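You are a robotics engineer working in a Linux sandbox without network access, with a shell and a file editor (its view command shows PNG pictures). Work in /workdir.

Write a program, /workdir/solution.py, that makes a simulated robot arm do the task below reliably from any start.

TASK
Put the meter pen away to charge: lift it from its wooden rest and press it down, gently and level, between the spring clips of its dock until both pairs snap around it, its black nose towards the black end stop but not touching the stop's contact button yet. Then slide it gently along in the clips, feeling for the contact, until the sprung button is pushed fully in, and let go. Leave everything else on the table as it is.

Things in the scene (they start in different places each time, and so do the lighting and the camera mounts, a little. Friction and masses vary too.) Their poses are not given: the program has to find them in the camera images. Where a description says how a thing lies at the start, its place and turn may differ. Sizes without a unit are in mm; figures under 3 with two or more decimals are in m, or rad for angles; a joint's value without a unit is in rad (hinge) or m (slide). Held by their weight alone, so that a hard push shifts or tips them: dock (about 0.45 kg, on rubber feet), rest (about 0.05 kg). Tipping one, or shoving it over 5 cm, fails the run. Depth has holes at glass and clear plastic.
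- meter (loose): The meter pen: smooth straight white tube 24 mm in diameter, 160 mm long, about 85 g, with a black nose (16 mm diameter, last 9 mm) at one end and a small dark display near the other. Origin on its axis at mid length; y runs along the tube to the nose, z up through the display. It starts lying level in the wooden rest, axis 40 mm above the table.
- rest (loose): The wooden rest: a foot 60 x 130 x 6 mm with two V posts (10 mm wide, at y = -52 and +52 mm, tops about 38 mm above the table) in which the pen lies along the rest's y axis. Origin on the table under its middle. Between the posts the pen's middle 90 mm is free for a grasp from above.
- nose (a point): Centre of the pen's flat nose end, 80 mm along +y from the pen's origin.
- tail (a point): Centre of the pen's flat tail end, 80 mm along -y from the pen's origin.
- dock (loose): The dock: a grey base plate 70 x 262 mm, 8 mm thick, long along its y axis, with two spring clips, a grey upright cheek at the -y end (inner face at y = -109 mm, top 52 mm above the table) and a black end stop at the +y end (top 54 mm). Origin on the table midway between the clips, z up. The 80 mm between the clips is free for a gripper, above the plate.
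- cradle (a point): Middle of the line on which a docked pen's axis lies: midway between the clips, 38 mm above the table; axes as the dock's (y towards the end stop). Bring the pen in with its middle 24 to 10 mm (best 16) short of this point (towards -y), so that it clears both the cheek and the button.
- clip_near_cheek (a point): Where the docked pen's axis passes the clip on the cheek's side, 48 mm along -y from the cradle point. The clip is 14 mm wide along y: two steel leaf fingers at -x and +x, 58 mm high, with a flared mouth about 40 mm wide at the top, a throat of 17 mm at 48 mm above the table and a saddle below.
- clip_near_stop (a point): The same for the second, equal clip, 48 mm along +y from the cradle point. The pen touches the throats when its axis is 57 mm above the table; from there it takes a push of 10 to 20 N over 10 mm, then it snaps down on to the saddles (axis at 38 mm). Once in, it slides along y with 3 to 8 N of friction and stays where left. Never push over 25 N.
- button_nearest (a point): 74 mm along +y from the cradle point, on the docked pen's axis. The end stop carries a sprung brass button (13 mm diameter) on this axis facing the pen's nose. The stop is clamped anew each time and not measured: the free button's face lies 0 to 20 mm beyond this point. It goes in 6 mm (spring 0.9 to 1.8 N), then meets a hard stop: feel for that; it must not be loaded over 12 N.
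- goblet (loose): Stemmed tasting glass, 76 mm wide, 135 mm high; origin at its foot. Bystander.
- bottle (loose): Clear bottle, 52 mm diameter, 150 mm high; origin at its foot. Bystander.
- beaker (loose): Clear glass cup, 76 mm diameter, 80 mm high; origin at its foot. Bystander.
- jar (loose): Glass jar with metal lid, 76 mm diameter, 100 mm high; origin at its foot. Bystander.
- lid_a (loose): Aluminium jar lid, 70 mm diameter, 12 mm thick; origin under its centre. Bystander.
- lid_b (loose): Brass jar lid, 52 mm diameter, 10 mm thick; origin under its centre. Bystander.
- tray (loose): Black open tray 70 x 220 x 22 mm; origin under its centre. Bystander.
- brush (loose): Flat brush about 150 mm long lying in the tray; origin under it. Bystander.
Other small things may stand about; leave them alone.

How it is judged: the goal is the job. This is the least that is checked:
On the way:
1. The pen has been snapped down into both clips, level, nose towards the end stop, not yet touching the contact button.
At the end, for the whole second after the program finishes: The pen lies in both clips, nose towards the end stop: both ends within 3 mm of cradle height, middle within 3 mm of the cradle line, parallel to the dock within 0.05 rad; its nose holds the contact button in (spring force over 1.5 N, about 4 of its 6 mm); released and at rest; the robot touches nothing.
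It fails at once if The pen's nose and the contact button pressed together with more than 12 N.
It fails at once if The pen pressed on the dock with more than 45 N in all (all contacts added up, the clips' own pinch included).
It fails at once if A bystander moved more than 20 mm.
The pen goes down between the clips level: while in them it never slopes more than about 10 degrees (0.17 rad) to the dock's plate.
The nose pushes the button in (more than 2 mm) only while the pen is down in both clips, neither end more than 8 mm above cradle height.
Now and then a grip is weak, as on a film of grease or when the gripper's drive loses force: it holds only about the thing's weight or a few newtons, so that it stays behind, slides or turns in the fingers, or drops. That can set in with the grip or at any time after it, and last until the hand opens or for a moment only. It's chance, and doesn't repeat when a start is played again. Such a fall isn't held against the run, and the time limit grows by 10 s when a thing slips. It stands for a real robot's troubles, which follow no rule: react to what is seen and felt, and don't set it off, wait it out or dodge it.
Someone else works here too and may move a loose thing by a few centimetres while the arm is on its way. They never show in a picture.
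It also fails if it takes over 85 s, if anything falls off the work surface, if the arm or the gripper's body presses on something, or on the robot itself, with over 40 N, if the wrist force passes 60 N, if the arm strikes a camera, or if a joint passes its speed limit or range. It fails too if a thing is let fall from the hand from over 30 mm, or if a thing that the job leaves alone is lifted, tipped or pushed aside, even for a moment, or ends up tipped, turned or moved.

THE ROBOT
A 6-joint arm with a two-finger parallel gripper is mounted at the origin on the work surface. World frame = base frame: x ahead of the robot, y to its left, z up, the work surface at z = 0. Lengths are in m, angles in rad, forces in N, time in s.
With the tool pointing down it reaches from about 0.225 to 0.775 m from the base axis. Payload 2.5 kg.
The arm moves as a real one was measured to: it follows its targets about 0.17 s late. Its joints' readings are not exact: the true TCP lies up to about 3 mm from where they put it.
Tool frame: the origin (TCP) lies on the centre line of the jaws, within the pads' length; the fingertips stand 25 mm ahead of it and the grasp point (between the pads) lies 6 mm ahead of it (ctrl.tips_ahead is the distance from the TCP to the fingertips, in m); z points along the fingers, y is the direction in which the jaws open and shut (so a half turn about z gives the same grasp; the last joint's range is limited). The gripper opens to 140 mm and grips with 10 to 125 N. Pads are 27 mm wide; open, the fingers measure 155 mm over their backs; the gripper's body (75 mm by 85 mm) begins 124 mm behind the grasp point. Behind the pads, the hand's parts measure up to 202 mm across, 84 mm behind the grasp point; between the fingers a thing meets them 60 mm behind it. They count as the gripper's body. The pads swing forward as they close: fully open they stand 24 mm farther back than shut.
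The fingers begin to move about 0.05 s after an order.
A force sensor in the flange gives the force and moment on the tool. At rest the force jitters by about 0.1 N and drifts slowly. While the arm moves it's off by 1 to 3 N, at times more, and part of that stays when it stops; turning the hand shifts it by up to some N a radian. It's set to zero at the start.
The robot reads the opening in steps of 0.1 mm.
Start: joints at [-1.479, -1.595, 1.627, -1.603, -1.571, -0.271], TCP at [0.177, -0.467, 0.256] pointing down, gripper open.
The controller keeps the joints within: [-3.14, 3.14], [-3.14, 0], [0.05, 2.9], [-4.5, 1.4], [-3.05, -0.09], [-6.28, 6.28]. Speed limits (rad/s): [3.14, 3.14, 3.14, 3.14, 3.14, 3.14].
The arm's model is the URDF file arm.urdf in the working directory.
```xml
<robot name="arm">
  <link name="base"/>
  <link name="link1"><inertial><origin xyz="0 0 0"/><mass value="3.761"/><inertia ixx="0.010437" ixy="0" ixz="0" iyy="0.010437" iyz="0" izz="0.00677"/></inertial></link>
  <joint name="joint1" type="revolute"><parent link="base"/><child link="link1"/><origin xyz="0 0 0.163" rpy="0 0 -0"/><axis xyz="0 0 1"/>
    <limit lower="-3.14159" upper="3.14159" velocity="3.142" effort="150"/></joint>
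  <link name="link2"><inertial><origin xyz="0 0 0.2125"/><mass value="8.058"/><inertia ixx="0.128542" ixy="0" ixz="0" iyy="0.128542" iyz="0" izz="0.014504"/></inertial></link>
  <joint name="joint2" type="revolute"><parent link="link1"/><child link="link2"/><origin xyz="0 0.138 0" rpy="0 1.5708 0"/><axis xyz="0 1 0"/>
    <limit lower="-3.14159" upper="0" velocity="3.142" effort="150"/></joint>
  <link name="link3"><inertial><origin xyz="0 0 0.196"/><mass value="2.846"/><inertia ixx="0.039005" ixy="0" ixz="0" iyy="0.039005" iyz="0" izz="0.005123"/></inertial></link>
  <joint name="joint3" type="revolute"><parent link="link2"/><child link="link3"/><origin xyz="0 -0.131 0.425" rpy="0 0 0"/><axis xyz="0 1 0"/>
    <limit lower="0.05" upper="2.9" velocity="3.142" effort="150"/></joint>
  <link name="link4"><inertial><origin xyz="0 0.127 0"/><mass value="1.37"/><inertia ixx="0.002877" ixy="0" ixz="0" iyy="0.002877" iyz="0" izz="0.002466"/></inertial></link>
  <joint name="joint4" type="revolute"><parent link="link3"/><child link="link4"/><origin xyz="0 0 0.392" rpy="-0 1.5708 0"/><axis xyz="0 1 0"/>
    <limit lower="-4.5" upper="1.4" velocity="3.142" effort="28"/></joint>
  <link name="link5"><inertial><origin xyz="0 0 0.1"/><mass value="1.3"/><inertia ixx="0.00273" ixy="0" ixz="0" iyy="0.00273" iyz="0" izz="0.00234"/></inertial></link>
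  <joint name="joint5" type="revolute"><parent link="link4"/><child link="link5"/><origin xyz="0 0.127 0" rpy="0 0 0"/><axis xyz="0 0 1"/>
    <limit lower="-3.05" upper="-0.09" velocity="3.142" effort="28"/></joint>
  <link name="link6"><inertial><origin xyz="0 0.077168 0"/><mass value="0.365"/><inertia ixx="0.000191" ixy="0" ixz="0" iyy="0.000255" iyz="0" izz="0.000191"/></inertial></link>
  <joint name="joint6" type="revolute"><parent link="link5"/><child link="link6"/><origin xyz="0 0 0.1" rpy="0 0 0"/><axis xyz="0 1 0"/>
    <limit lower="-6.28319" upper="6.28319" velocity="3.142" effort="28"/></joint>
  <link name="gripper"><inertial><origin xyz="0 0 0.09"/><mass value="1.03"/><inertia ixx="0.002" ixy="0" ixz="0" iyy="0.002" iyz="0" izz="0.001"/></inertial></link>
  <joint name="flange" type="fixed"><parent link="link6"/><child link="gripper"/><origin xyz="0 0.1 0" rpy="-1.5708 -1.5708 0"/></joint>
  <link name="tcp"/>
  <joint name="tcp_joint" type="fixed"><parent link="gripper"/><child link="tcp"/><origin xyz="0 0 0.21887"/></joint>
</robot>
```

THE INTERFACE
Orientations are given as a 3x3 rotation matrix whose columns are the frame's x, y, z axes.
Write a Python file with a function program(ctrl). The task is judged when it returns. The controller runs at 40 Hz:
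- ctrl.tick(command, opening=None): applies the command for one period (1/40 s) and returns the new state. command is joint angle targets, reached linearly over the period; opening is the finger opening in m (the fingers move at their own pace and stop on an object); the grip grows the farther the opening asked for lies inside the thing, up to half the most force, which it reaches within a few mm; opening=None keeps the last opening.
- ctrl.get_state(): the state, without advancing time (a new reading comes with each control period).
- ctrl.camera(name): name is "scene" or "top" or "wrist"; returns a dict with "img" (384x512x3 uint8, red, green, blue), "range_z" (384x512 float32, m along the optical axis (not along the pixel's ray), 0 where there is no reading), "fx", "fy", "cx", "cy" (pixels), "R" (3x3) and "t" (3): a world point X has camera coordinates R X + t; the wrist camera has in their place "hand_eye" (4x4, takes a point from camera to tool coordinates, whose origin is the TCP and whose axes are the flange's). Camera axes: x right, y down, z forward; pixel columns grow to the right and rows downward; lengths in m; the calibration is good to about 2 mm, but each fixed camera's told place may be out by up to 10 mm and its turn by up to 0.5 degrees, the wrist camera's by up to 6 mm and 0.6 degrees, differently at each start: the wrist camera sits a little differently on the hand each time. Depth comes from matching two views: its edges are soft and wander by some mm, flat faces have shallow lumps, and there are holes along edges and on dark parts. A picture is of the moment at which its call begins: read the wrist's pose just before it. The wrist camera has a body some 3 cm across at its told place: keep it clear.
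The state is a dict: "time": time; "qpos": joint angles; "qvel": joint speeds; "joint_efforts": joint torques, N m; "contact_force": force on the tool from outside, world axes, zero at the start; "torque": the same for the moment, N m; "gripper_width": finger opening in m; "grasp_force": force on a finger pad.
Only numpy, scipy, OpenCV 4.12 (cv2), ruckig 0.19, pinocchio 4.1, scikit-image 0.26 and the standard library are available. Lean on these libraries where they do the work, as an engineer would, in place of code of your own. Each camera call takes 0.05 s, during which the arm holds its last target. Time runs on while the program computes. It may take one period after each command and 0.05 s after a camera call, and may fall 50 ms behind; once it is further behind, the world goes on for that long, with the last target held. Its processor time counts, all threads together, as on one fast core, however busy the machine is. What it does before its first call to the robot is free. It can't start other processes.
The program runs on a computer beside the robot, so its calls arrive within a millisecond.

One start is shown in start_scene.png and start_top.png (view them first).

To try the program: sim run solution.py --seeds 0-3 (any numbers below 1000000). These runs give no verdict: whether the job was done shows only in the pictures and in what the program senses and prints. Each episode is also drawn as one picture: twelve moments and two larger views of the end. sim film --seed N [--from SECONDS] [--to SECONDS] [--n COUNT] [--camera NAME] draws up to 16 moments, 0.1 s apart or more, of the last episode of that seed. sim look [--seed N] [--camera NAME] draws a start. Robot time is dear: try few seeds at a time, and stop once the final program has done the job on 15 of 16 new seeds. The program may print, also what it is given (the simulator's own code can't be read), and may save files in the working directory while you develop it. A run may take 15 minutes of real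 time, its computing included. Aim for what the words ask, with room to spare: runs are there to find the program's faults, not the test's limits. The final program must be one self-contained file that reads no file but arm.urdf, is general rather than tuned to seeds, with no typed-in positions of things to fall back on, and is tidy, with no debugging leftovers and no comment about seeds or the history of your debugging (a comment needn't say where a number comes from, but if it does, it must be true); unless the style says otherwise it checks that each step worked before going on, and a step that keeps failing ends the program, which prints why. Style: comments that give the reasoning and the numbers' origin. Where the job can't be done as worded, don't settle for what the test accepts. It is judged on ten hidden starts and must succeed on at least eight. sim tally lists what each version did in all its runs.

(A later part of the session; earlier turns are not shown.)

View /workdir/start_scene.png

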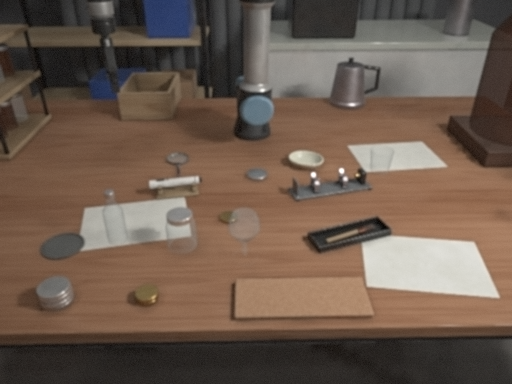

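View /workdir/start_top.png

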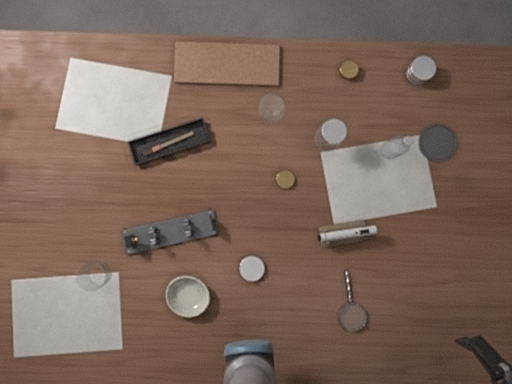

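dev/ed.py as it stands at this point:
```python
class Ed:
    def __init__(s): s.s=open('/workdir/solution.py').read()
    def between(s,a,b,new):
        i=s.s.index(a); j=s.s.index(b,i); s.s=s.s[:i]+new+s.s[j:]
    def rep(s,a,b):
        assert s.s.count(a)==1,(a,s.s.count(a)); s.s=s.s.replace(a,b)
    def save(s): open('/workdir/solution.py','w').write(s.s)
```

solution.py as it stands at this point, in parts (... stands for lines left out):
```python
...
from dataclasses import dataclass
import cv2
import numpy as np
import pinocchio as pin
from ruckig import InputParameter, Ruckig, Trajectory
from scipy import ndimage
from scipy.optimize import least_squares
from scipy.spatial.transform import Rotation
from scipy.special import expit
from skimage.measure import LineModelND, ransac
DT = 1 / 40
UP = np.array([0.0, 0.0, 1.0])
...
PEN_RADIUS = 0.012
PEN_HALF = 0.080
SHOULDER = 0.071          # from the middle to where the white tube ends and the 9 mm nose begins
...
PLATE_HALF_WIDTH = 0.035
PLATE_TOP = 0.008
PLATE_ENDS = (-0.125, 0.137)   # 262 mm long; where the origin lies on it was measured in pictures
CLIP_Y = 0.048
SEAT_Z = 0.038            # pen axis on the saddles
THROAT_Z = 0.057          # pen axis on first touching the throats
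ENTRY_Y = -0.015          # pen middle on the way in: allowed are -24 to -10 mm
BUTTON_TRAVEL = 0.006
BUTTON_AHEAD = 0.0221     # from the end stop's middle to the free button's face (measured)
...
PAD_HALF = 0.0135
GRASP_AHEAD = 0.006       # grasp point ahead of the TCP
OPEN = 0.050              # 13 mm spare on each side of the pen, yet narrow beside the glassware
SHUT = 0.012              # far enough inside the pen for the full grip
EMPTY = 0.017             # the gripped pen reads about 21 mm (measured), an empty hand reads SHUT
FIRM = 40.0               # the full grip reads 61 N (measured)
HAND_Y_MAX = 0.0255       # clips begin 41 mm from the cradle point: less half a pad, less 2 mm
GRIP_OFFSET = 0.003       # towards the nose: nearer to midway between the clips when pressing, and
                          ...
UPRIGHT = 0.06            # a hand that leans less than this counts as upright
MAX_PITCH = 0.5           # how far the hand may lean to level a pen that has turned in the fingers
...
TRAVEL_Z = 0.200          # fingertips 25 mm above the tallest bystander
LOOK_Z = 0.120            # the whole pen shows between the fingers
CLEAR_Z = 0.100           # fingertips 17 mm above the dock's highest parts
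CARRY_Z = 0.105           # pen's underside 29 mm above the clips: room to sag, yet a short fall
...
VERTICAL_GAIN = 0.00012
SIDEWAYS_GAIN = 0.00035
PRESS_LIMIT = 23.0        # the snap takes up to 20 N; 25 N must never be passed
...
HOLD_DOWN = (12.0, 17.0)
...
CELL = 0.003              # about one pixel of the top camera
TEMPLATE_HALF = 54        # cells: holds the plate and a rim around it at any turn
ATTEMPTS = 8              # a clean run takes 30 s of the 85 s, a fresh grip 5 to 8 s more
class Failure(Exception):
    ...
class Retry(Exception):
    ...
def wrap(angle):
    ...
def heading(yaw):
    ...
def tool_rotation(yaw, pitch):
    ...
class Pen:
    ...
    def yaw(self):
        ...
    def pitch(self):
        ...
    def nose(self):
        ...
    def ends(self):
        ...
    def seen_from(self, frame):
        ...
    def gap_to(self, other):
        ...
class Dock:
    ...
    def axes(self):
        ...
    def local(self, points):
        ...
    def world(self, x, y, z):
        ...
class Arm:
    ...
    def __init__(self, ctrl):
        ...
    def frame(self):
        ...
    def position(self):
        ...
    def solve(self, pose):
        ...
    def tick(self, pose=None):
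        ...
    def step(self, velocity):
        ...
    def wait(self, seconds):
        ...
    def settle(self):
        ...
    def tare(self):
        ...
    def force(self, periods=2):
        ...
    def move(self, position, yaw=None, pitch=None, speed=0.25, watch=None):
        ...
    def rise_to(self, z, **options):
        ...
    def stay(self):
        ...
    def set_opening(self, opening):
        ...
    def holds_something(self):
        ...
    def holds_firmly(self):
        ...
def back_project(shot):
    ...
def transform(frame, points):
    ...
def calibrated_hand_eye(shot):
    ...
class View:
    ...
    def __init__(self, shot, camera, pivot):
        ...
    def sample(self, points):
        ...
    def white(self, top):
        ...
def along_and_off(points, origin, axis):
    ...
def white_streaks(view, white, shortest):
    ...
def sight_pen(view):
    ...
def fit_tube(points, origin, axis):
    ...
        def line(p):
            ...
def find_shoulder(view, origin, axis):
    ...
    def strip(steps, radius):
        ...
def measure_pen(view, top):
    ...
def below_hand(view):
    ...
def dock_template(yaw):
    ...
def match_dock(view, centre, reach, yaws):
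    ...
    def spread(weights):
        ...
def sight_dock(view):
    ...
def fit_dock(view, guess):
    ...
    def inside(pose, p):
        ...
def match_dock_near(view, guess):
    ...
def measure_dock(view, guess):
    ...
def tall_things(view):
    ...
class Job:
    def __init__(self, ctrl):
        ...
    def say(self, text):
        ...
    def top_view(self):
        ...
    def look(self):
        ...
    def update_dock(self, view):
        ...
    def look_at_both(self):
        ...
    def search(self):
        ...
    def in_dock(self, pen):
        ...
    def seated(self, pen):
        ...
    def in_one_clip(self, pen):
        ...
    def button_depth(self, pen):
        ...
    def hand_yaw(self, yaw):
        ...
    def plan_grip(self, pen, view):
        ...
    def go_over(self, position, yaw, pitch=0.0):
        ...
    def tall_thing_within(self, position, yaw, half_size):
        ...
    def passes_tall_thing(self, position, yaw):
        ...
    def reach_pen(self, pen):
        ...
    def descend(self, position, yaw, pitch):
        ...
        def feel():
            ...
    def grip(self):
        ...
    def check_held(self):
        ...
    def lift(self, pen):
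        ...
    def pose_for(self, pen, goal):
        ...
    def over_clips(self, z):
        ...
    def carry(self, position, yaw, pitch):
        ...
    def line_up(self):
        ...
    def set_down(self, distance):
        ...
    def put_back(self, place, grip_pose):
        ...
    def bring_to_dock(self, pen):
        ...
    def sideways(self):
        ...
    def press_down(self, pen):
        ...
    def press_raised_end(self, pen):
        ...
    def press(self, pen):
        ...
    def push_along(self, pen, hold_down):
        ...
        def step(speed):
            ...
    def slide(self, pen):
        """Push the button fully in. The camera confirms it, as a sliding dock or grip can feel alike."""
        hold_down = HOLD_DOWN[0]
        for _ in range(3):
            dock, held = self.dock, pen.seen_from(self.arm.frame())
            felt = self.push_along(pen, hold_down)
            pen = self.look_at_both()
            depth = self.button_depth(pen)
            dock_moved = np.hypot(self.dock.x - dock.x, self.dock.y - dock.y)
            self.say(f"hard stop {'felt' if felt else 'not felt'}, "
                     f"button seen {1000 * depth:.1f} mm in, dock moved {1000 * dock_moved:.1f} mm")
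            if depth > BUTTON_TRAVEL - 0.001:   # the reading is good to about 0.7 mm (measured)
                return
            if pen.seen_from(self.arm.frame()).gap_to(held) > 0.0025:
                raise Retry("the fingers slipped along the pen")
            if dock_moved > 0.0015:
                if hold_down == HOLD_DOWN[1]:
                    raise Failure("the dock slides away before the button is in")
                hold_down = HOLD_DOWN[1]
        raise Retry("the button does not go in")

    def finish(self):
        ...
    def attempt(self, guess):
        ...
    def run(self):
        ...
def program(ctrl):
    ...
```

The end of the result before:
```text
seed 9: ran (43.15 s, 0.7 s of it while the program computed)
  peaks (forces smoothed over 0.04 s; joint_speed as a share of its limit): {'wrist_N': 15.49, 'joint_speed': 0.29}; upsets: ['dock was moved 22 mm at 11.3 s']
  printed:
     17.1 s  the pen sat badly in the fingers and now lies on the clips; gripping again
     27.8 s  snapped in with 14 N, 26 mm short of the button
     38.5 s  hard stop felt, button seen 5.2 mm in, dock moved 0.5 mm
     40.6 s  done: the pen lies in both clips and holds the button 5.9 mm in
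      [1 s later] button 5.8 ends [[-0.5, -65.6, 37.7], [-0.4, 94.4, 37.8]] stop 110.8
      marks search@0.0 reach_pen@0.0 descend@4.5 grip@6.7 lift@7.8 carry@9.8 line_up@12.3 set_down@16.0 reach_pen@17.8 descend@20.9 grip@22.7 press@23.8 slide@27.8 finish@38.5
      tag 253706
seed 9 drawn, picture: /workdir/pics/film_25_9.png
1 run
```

```bash
cd /workdir; cat > dev/e.py <<'E'
from ed import Ed
e=Ed()
e.rep('''            if depth > BUTTON_TRAVEL - 0.001:   # the reading is good to about 0.7 mm (measured)
''','''            # The reading scatters by up to 0.8 mm (measured); after a felt stop allow twice that.
            if depth > BUTTON_TRAVEL - (0.0016 if felt else 0.0008):
''')
e.save()
E
python3 dev/e.py; sim run solution.py --seeds 100-107
```

```text
seed 100: ran (32.9 s, 0.42 s of it while the program computed)
  peaks (forces smoothed over 0.04 s; joint_speed as a share of its limit): {'wrist_N': 15.45, 'joint_speed': 0.34}
  printed:
     19.3 s  snapped in with 14 N, 27 mm short of the button
     29.4 s  hard stop felt, button seen 5.8 mm in, dock moved 0.7 mm
     31.6 s  done: the pen lies in both clips and holds the button 5.6 mm in
seed 101: ran (31.35 s, 0.45 s of it while the program computed)
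  peaks (forces smoothed over 0.04 s; joint_speed as a share of its limit): {'wrist_N': 13.45, 'joint_speed': 0.34}
  printed:
     19.3 s  snapped in with 13 N, 15 mm short of the button
     27.9 s  hard stop felt, button seen 5.4 mm in, dock moved 0.4 mm
     30.0 s  done: the pen lies in both clips and holds the button 6.3 mm in
seed 102: ran (33.49 s, 0.52 s of it while the program computed)
  peaks (forces smoothed over 0.04 s; joint_speed as a share of its limit): {'wrist_N': 14.83, 'joint_speed': 0.33}; upsets: ['dock was moved 26 mm at 11.4 s']
  printed:
     20.6 s  snapped in with 13 N, 22 mm short of the button
     30.0 s  hard stop felt, button seen 5.9 mm in, dock moved 0.3 mm
     32.1 s  done: the pen lies in both clips and holds the button 6.1 mm in
seed 103: ran (32.09 s, 0.29 s of it while the program computed)
  peaks (forces smoothed over 0.04 s; joint_speed as a share of its limit): {'wrist_N': 15.78, 'joint_speed': 0.34}; upsets: ['dock was moved 18 mm at 9.9 s']
  printed:
     18.9 s  snapped in with 16 N, 26 mm short of the button
     28.6 s  hard stop felt, button seen 5.6 mm in, dock moved 0.7 mm
     30.7 s  done: the pen lies in both clips and holds the button 6.4 mm in
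seed 104: ran (36.83 s, 0.3 s of it while the program computed)
  peaks (forces smoothed over 0.04 s; joint_speed as a share of its limit): {'wrist_N': 14.92, 'joint_speed': 0.33}
  printed:
      7.1 s  the fingers got no firm hold; gripping again
     24.8 s  snapped in with 14 N, 16 mm short of the button
     33.3 s  hard stop felt, button seen 6.0 mm in, dock moved 0.4 mm
     35.5 s  done: the pen lies in both clips and holds the button 5.7 mm in
seed 105: ran (32.12 s, 0.47 s of it while the program computed)
  peaks (forces smoothed over 0.04 s; joint_speed as a share of its limit): {'wrist_N': 14.54, 'joint_speed': 0.33}; upsets: ['dock was moved 29 mm at 10.5 s']
  printed:
     19.3 s  snapped in with 15 N, 17 mm short of the button
     28.6 s  hard stop felt, button seen 5.9 mm in, dock moved 0.4 mm
     30.8 s  done: the pen lies in both clips and holds the button 5.9 mm in
seed 106: ran (33.47 s, 0.38 s of it while the program computed)
  peaks (forces smoothed over 0.04 s; joint_speed as a share of its limit): {'wrist_N': 14.53, 'joint_speed': 0.38}
  printed:
     19.0 s  snapped in with 15 N, 27 mm short of the button
     30.0 s  hard stop felt, button seen 5.7 mm in, dock moved 0.3 mm
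     32.1 s  done: the pen lies in both clips and holds the button 5.9 mm in
seed 107: ran (31.32 s, 0.42 s of it while the program computed)
  peaks (forces smoothed over 0.04 s; joint_speed as a share of its limit): {'wrist_N': 14.34, 'joint_speed': 0.32}
  printed:
     18.8 s  snapped in with 13 N, 18 mm short of the button
     27.9 s  hard stop felt, button seen 5.6 mm in, dock moved 0.6 mm
     30.0 s  done: the pen lies in both clips and holds the button 5.5 mm in
seed 100 drawn, picture: /workdir/pics/film_33_100.png
seed 101 drawn, picture: /workdir/pics/film_33_101.png
seed 102 drawn, picture: /workdir/pics/film_33_102.png
seed 103 drawn, picture: /workdir/pics/film_33_103.png
seed 104 drawn, picture: /workdir/pics/film_33_104.png
seed 105 drawn, picture: /workdir/pics/film_33_105.png
seed 106 drawn, picture: /workdir/pics/film_33_106.png
seed 107 drawn, picture: /workdir/pics/film_33_107.png
8 run
```

```bash
cd /workdir; sim run solution.py --seeds 108-115
```

View /workdir/pics/film_33_105.png

```text
seed 108: ran (33.21 s, 0.16 s of it while the program computed)
  peaks (forces smoothed over 0.04 s; joint_speed as a share of its limit): {'wrist_N': 14.72, 'joint_speed': 0.31}; upsets: ['dock was moved 27 mm at 10.7 s']
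  printed:
     20.8 s  snapped in with 15 N, 14 mm short of the button
     29.8 s  hard stop felt, button seen 5.9 mm in, dock moved 0.2 mm
     31.9 s  done: the pen lies in both clips and holds the button 6.0 mm in
seed 109: ran (40.92 s, 0.37 s of it while the program computed)
  peaks (forces smoothed over 0.04 s; joint_speed as a share of its limit): {'wrist_N': 13.99, 'joint_speed': 0.36}
  printed:
      8.2 s  the fingers got no firm hold; gripping again
     28.1 s  snapped in with 14 N, 20 mm short of the button
     37.4 s  hard stop felt, button seen 5.4 mm in, dock moved 0.3 mm
     39.6 s  done: the pen lies in both clips and holds the button 5.4 mm in
seed 110: ran (33.75 s, 0.35 s of it while the program computed)
  peaks (forces smoothed over 0.04 s; joint_speed as a share of its limit): {'wrist_N': 15.22, 'joint_speed': 0.35}
  printed:
     21.8 s  snapped in with 16 N, 14 mm short of the button
     30.3 s  hard stop felt, button seen 5.6 mm in, dock moved 0.3 mm
     32.4 s  done: the pen lies in both clips and holds the button 5.7 mm in
seed 111: ran (33.38 s, 0.33 s of it while the program computed)
  peaks (forces smoothed over 0.04 s; joint_speed as a share of its limit): {'wrist_N': 15.04, 'joint_speed': 0.37}
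  printed:
     19.2 s  snapped in with 16 N, 24 mm short of the button
     29.8 s  hard stop felt, button seen 5.6 mm in, dock moved 0.6 mm
     32.0 s  done: the pen lies in both clips and holds the button 6.2 mm in
seed 112: ran (29.51 s, 0.33 s of it while the program computed)
  peaks (forces smoothed over 0.04 s; joint_speed as a share of its limit): {'wrist_N': 15.85, 'joint_speed': 0.31}
  printed:
     18.8 s  snapped in with 16 N, 11 mm short of the button
     26.1 s  hard stop felt, button seen 5.8 mm in, dock moved 0.2 mm
     28.2 s  done: the pen lies in both clips and holds the button 5.7 mm in
seed 113: ran (31.53 s, 0.18 s of it while the program computed)
  peaks (forces smoothed over 0.04 s; joint_speed as a share of its limit): {'wrist_N': 14.38, 'joint_speed': 0.36}
  printed:
     19.5 s  snapped in with 13 N, 18 mm short of the button
     28.1 s  hard stop felt, button seen 5.9 mm in, dock moved 0.5 mm
     30.2 s  done: the pen lies in both clips and holds the button 5.6 mm in
seed 114: ran (32.55 s, 0.25 s of it while the program computed)
  peaks (forces smoothed over 0.04 s; joint_speed as a share of its limit): {'wrist_N': 15.12, 'joint_speed': 0.37}
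  printed:
     19.3 s  snapped in with 16 N, 21 mm short of the button
     29.1 s  hard stop felt, button seen 6.0 mm in, dock moved 0.5 mm
     31.2 s  done: the pen lies in both clips and holds the button 6.2 mm in
seed 115: ran (30.82 s, 0.3 s of it while the program computed)
  peaks (forces smoothed over 0.04 s; joint_speed as a share of its limit): {'wrist_N': 14.55, 'joint_speed': 0.33}
  printed:
     19.5 s  snapped in with 15 N, 9 mm short of the button
     27.4 s  hard stop felt, button seen 5.9 mm in, dock moved 0.1 mm
     29.5 s  done: the pen lies in both clips and holds the button 6.2 mm in
seed 108 drawn, picture: /workdir/pics/film_41_108.png
seed 109 drawn, picture: /workdir/pics/film_41_109.png
seed 110 drawn, picture: /workdir/pics/film_41_110.png
seed 111 drawn, picture: /workdir/pics/film_41_111.png
seed 112 drawn, picture: /workdir/pics/film_41_112.png
seed 113 drawn, picture: /workdir/pics/film_41_113.png
seed 114 drawn, picture: /workdir/pics/film_41_114.png
seed 115 drawn, picture: /workdir/pics/film_41_115.png
8 run
```

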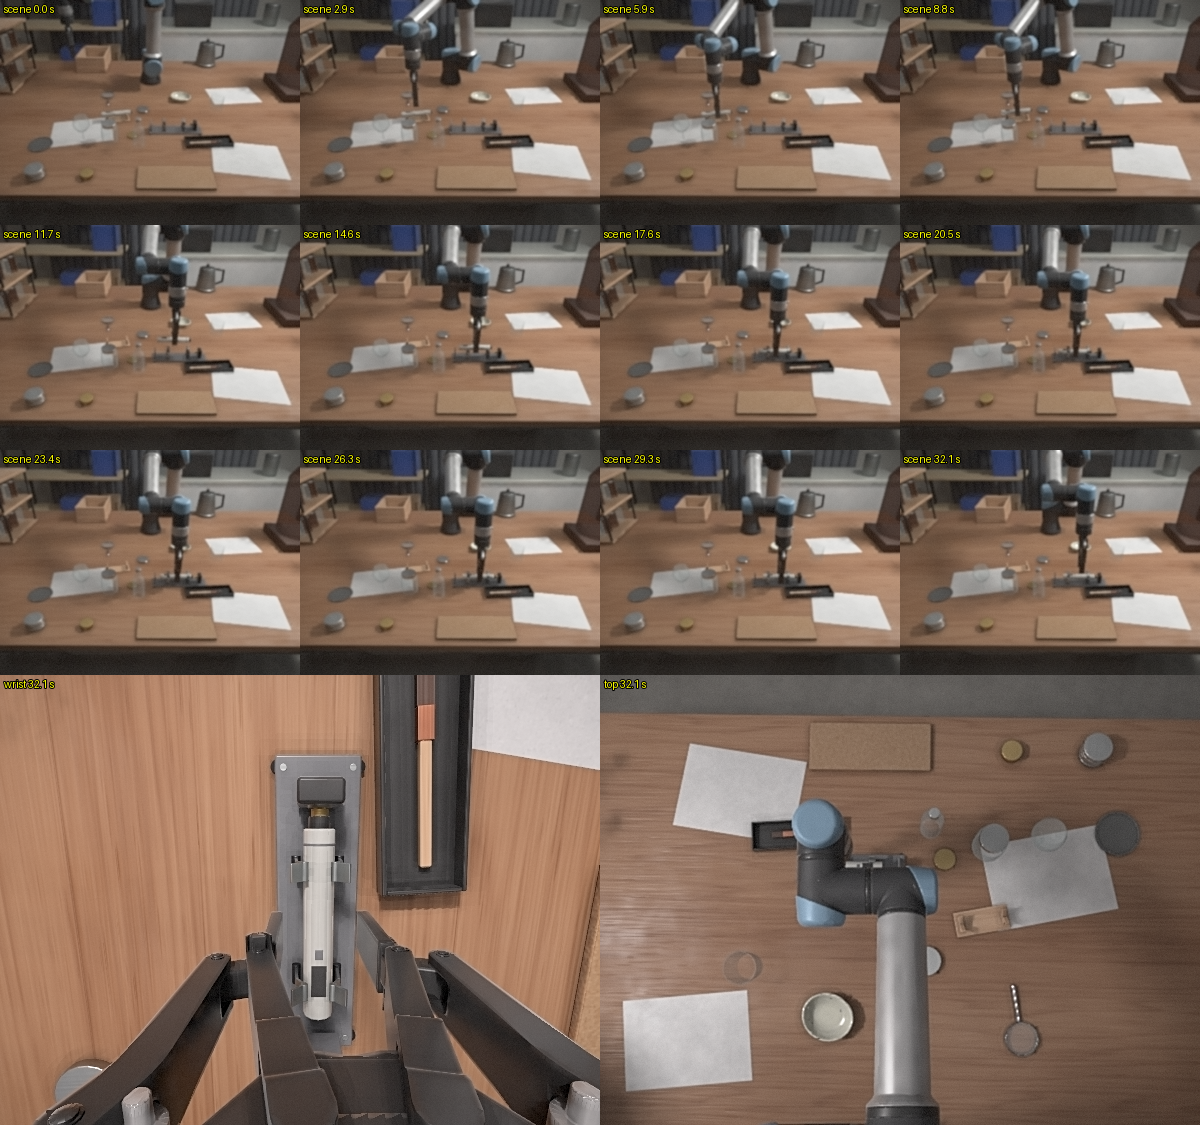

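```bash
cd /workdir; python3 -c "
import cv2,numpy as np,glob
f=[glob.glob(f'pics/film_*_{s}.png')[0] for s in range(100,116)]
im=[cv2.imread(x) for x in f]
c=[cv2.resize(i[735:1065,255:385],None,fx=1.8,fy=1.8,interpolation=cv2.INTER_CUBIC) for i in im]
cv2.imwrite('m.png',np.vstack([np.hstack(c[:8]),np.hstack(c[8:])]))
t=[i[720:1080,650:1150] for i in im]
cv2.imwrite('m0.png',np.vstack([np.hstack(t[k:k+4]) for k in range(0,16,4)]))"; sim tally; grep -n -i "seed\|debug\|pickle\|open(" solution.py
```

View /workdir/m.png

View /workdir/m0.png

```text
versions 1-6: 14 runs
version 7, dev/fa.py: 1 runs, on seeds 4; peak wrist force 17 N, highest fall 50 mm, largest shift of a thing to be left alone 19 mm
version 8, dev/fb.py: 1 runs, on seeds 5; peak wrist force 10 N, highest fall 0 mm, largest shift of a thing to be left alone 0 mm
version 9, dev/fc.py: 1 runs, on seeds 6; peak wrist force 15 N, highest fall 0 mm, largest shift of a thing to be left alone 0 mm
version 10, dev/fb.py: 1 runs, on seeds 5; peak wrist force 15 N, highest fall 0 mm, largest shift of a thing to be left alone 0 mm
version 11, dev/fa.py: 1 runs, on seeds 7; peak wrist force 16 N, highest fall 12 mm, largest shift of a thing to be left alone 0 mm
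version 12, dev/fc.py: 1 runs, on seeds 8; peak wrist force 14 N, highest fall 19 mm, largest shift of a thing to be left alone 1 mm
version 13, dev/fa.py: 1 runs, on seeds 9; peak wrist force 14 N, highest fall 0 mm, largest shift of a thing to be left alone 1 mm
version 14, dev/fb.py: 1 runs, on seeds 10; peak wrist force 16 N, highest fall 0 mm, largest shift of a thing to be left alone 0 mm
version 15, dev/fc.py: 1 runs, on seeds 11; peak wrist force 16 N, highest fall 51 mm, largest shift of a thing to be left alone 0 mm
version 16, dev/fa.py: 1 runs, on seeds 9; peak wrist force 15 N, highest fall 0 mm, largest shift of a thing to be left alone 0 mm
version 17, dev/fa.py: 1 runs, on seeds 9; peak wrist force 16 N, highest fall 0 mm, largest shift of a thing to be left alone 0 mm
version 18, solution.py as it stands: 16 runs, on seeds 100-115; peak wrist force 16 N, highest fall 0 mm, largest shift of a thing to be left alone 1 mm
```

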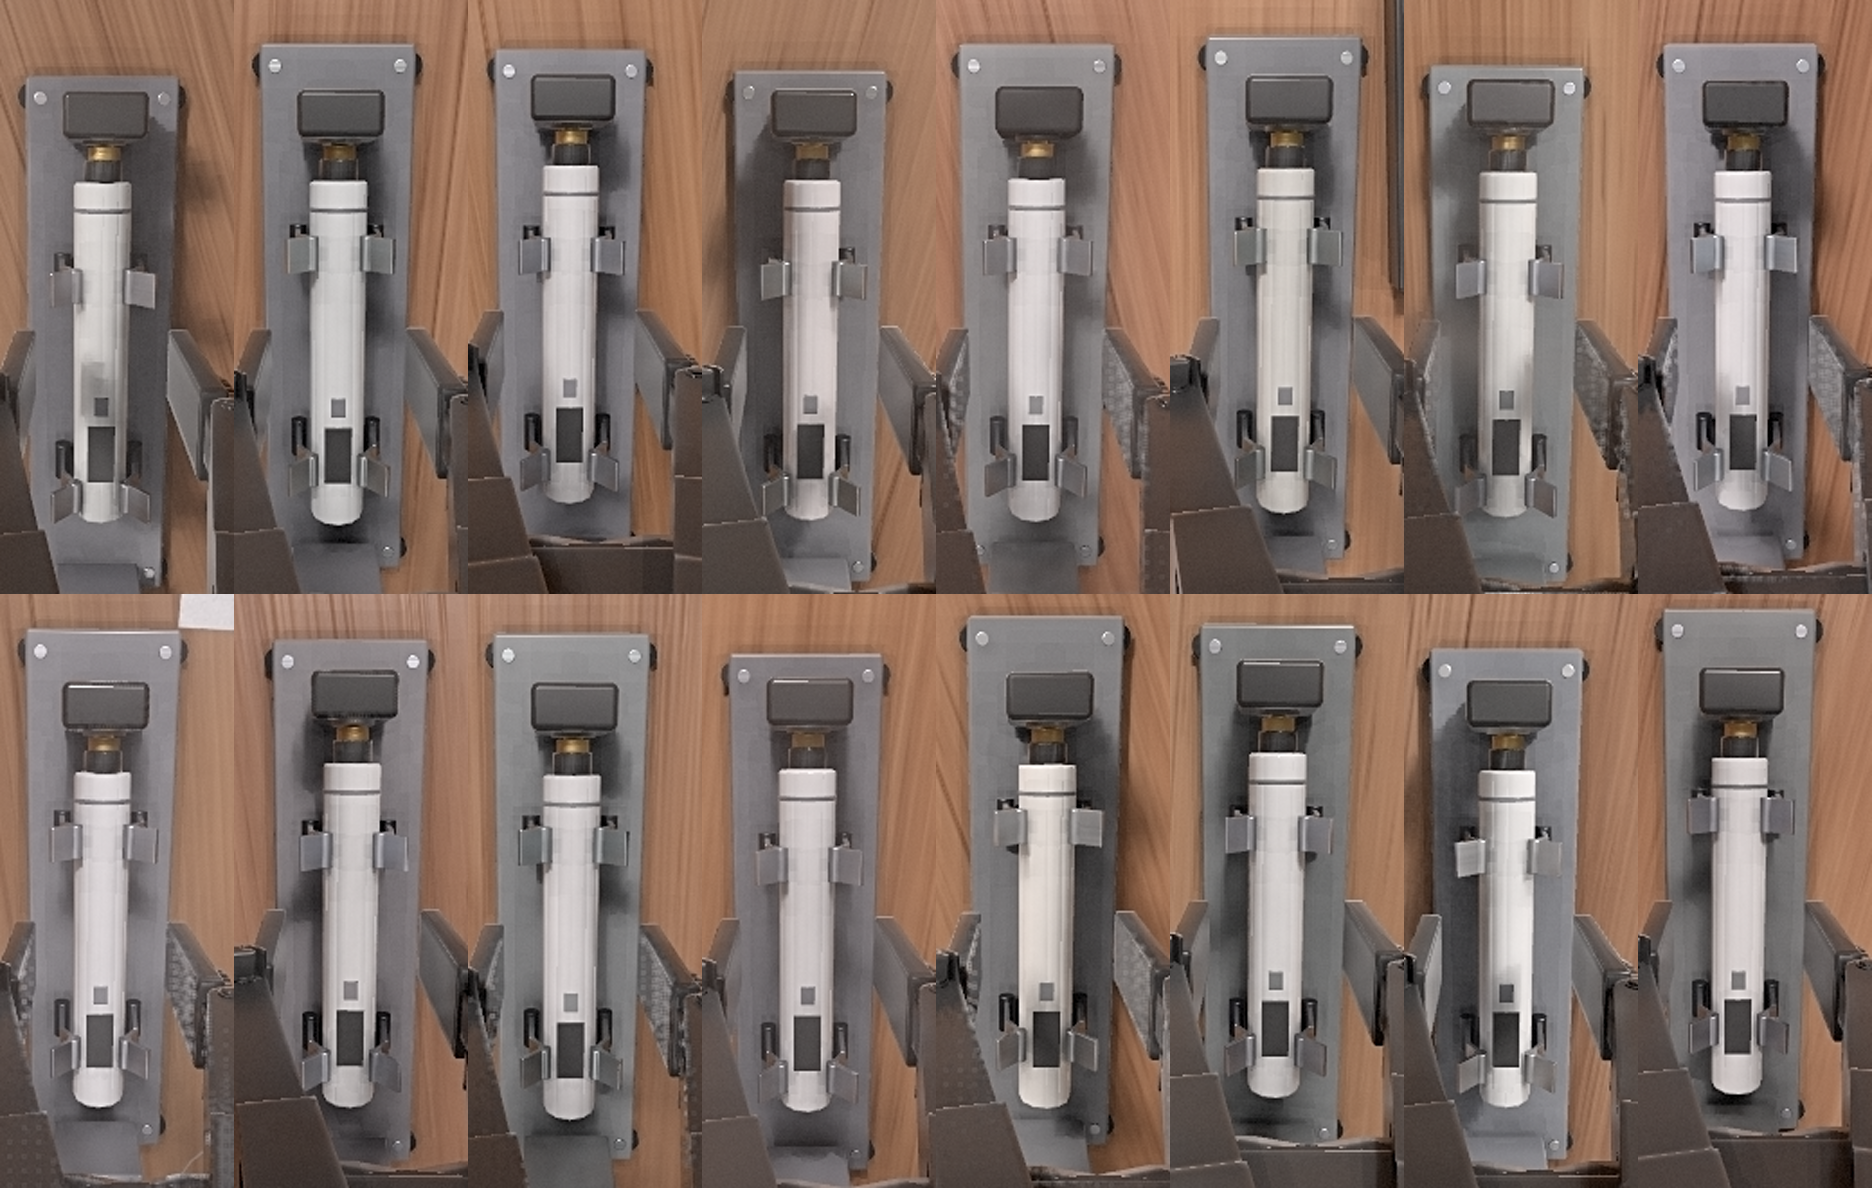

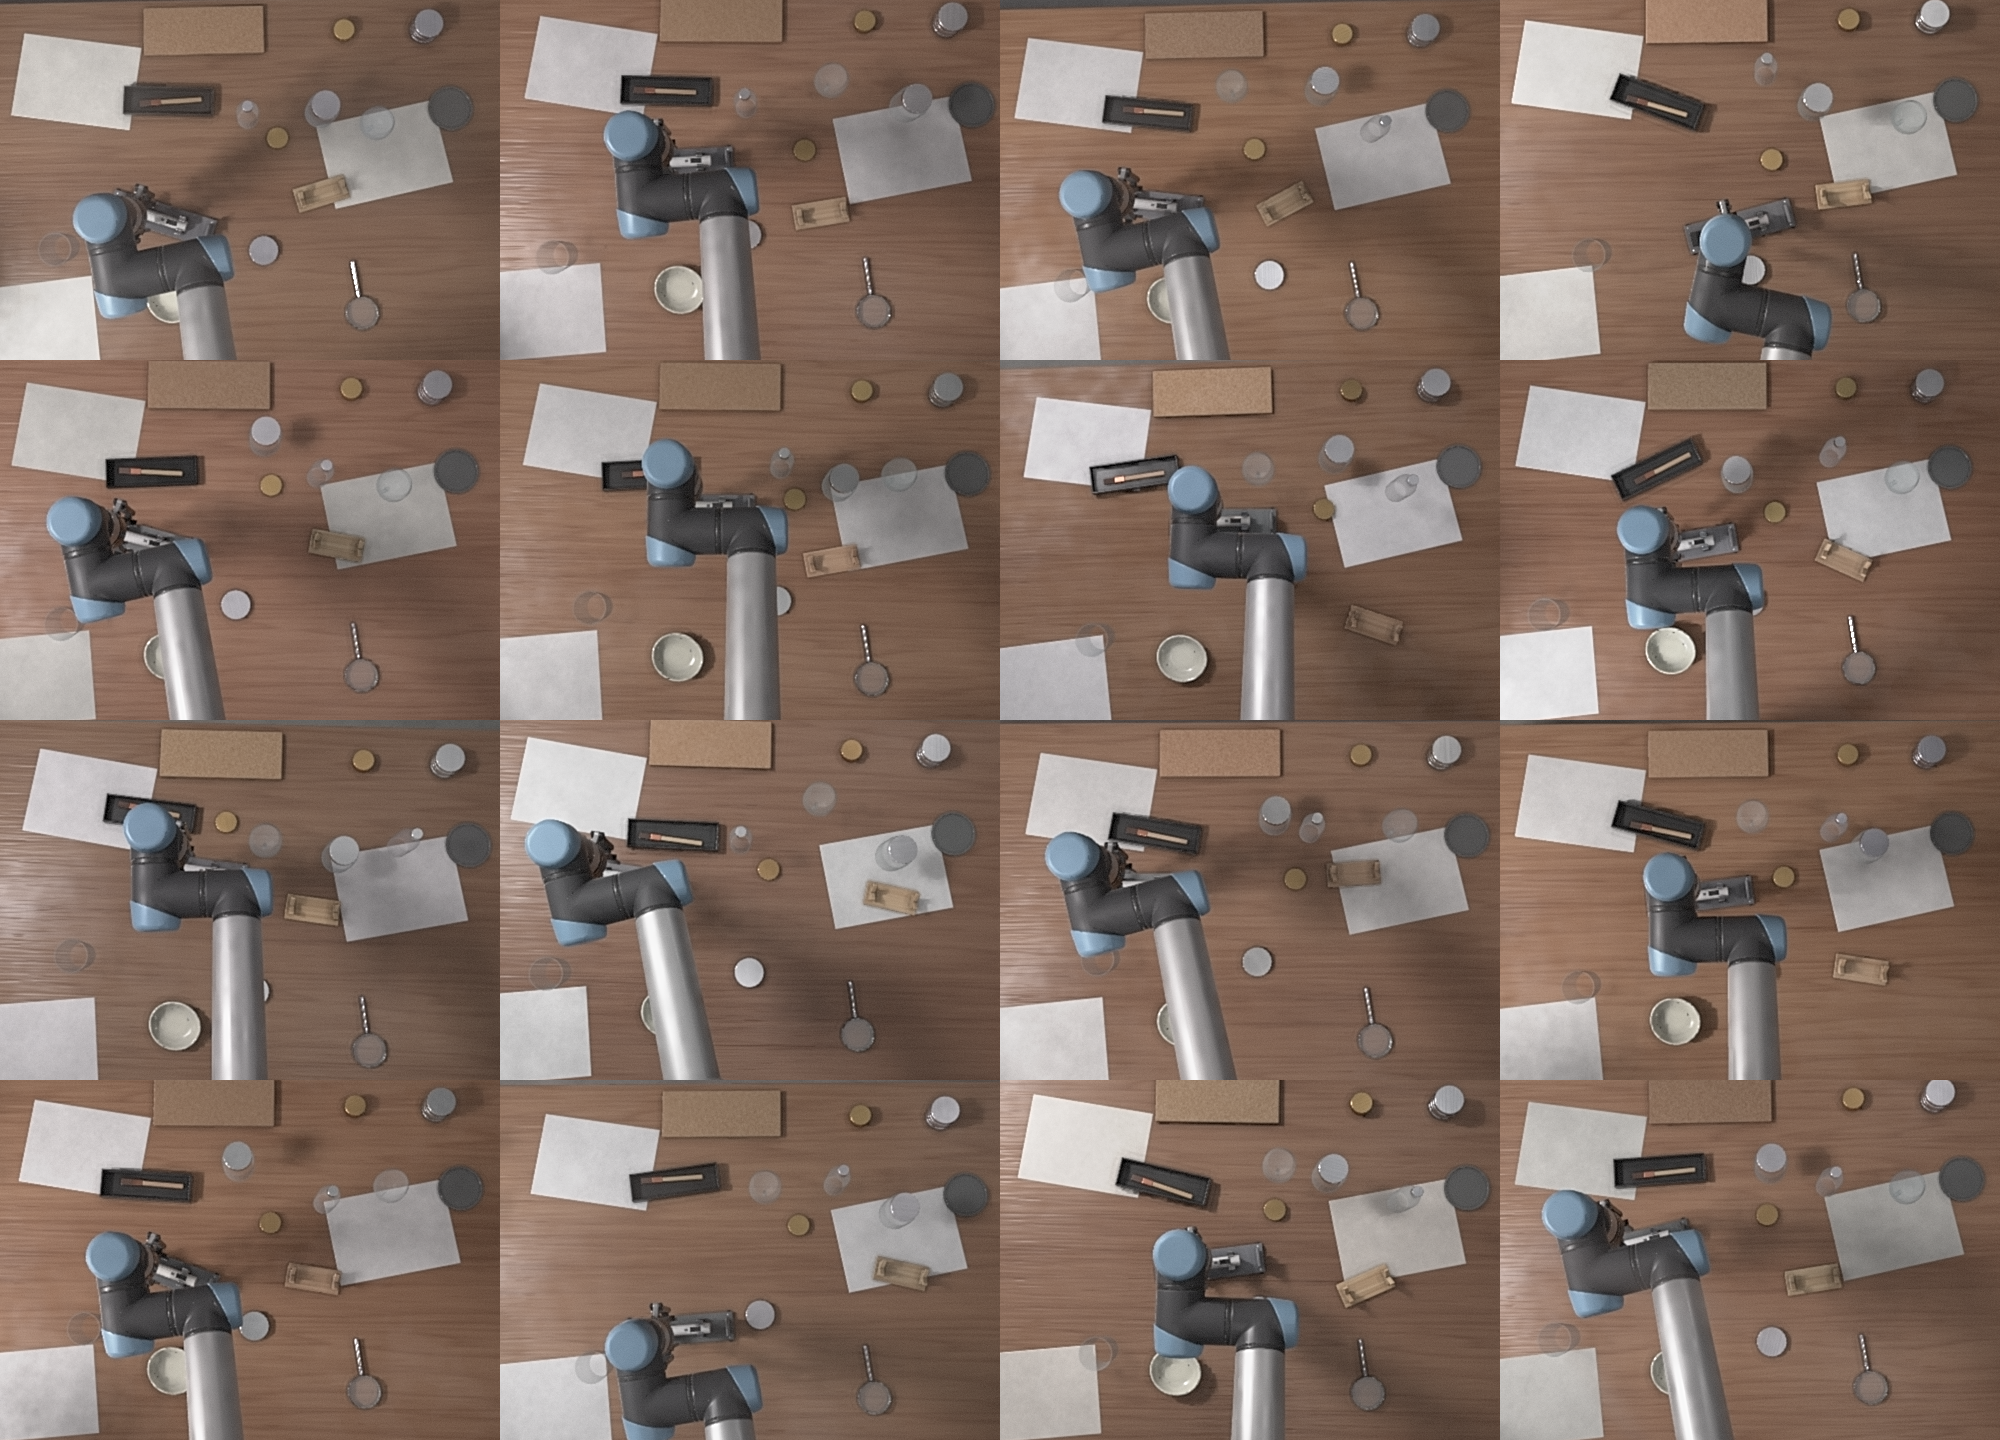

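```bash
cd /workdir; rm -rf data dev m.png m0.png m1.png __pycache__; ls; sim tally | tail -1
```

```text
arm.urdf
pics
solution.py
start_scene.png
start_top.png
version 18, solution.py as it stands: 16 runs, on seeds 100-115; peak wrist force 16 N, highest fall 0 mm, largest shift of a thing to be left alone 1 mm
```

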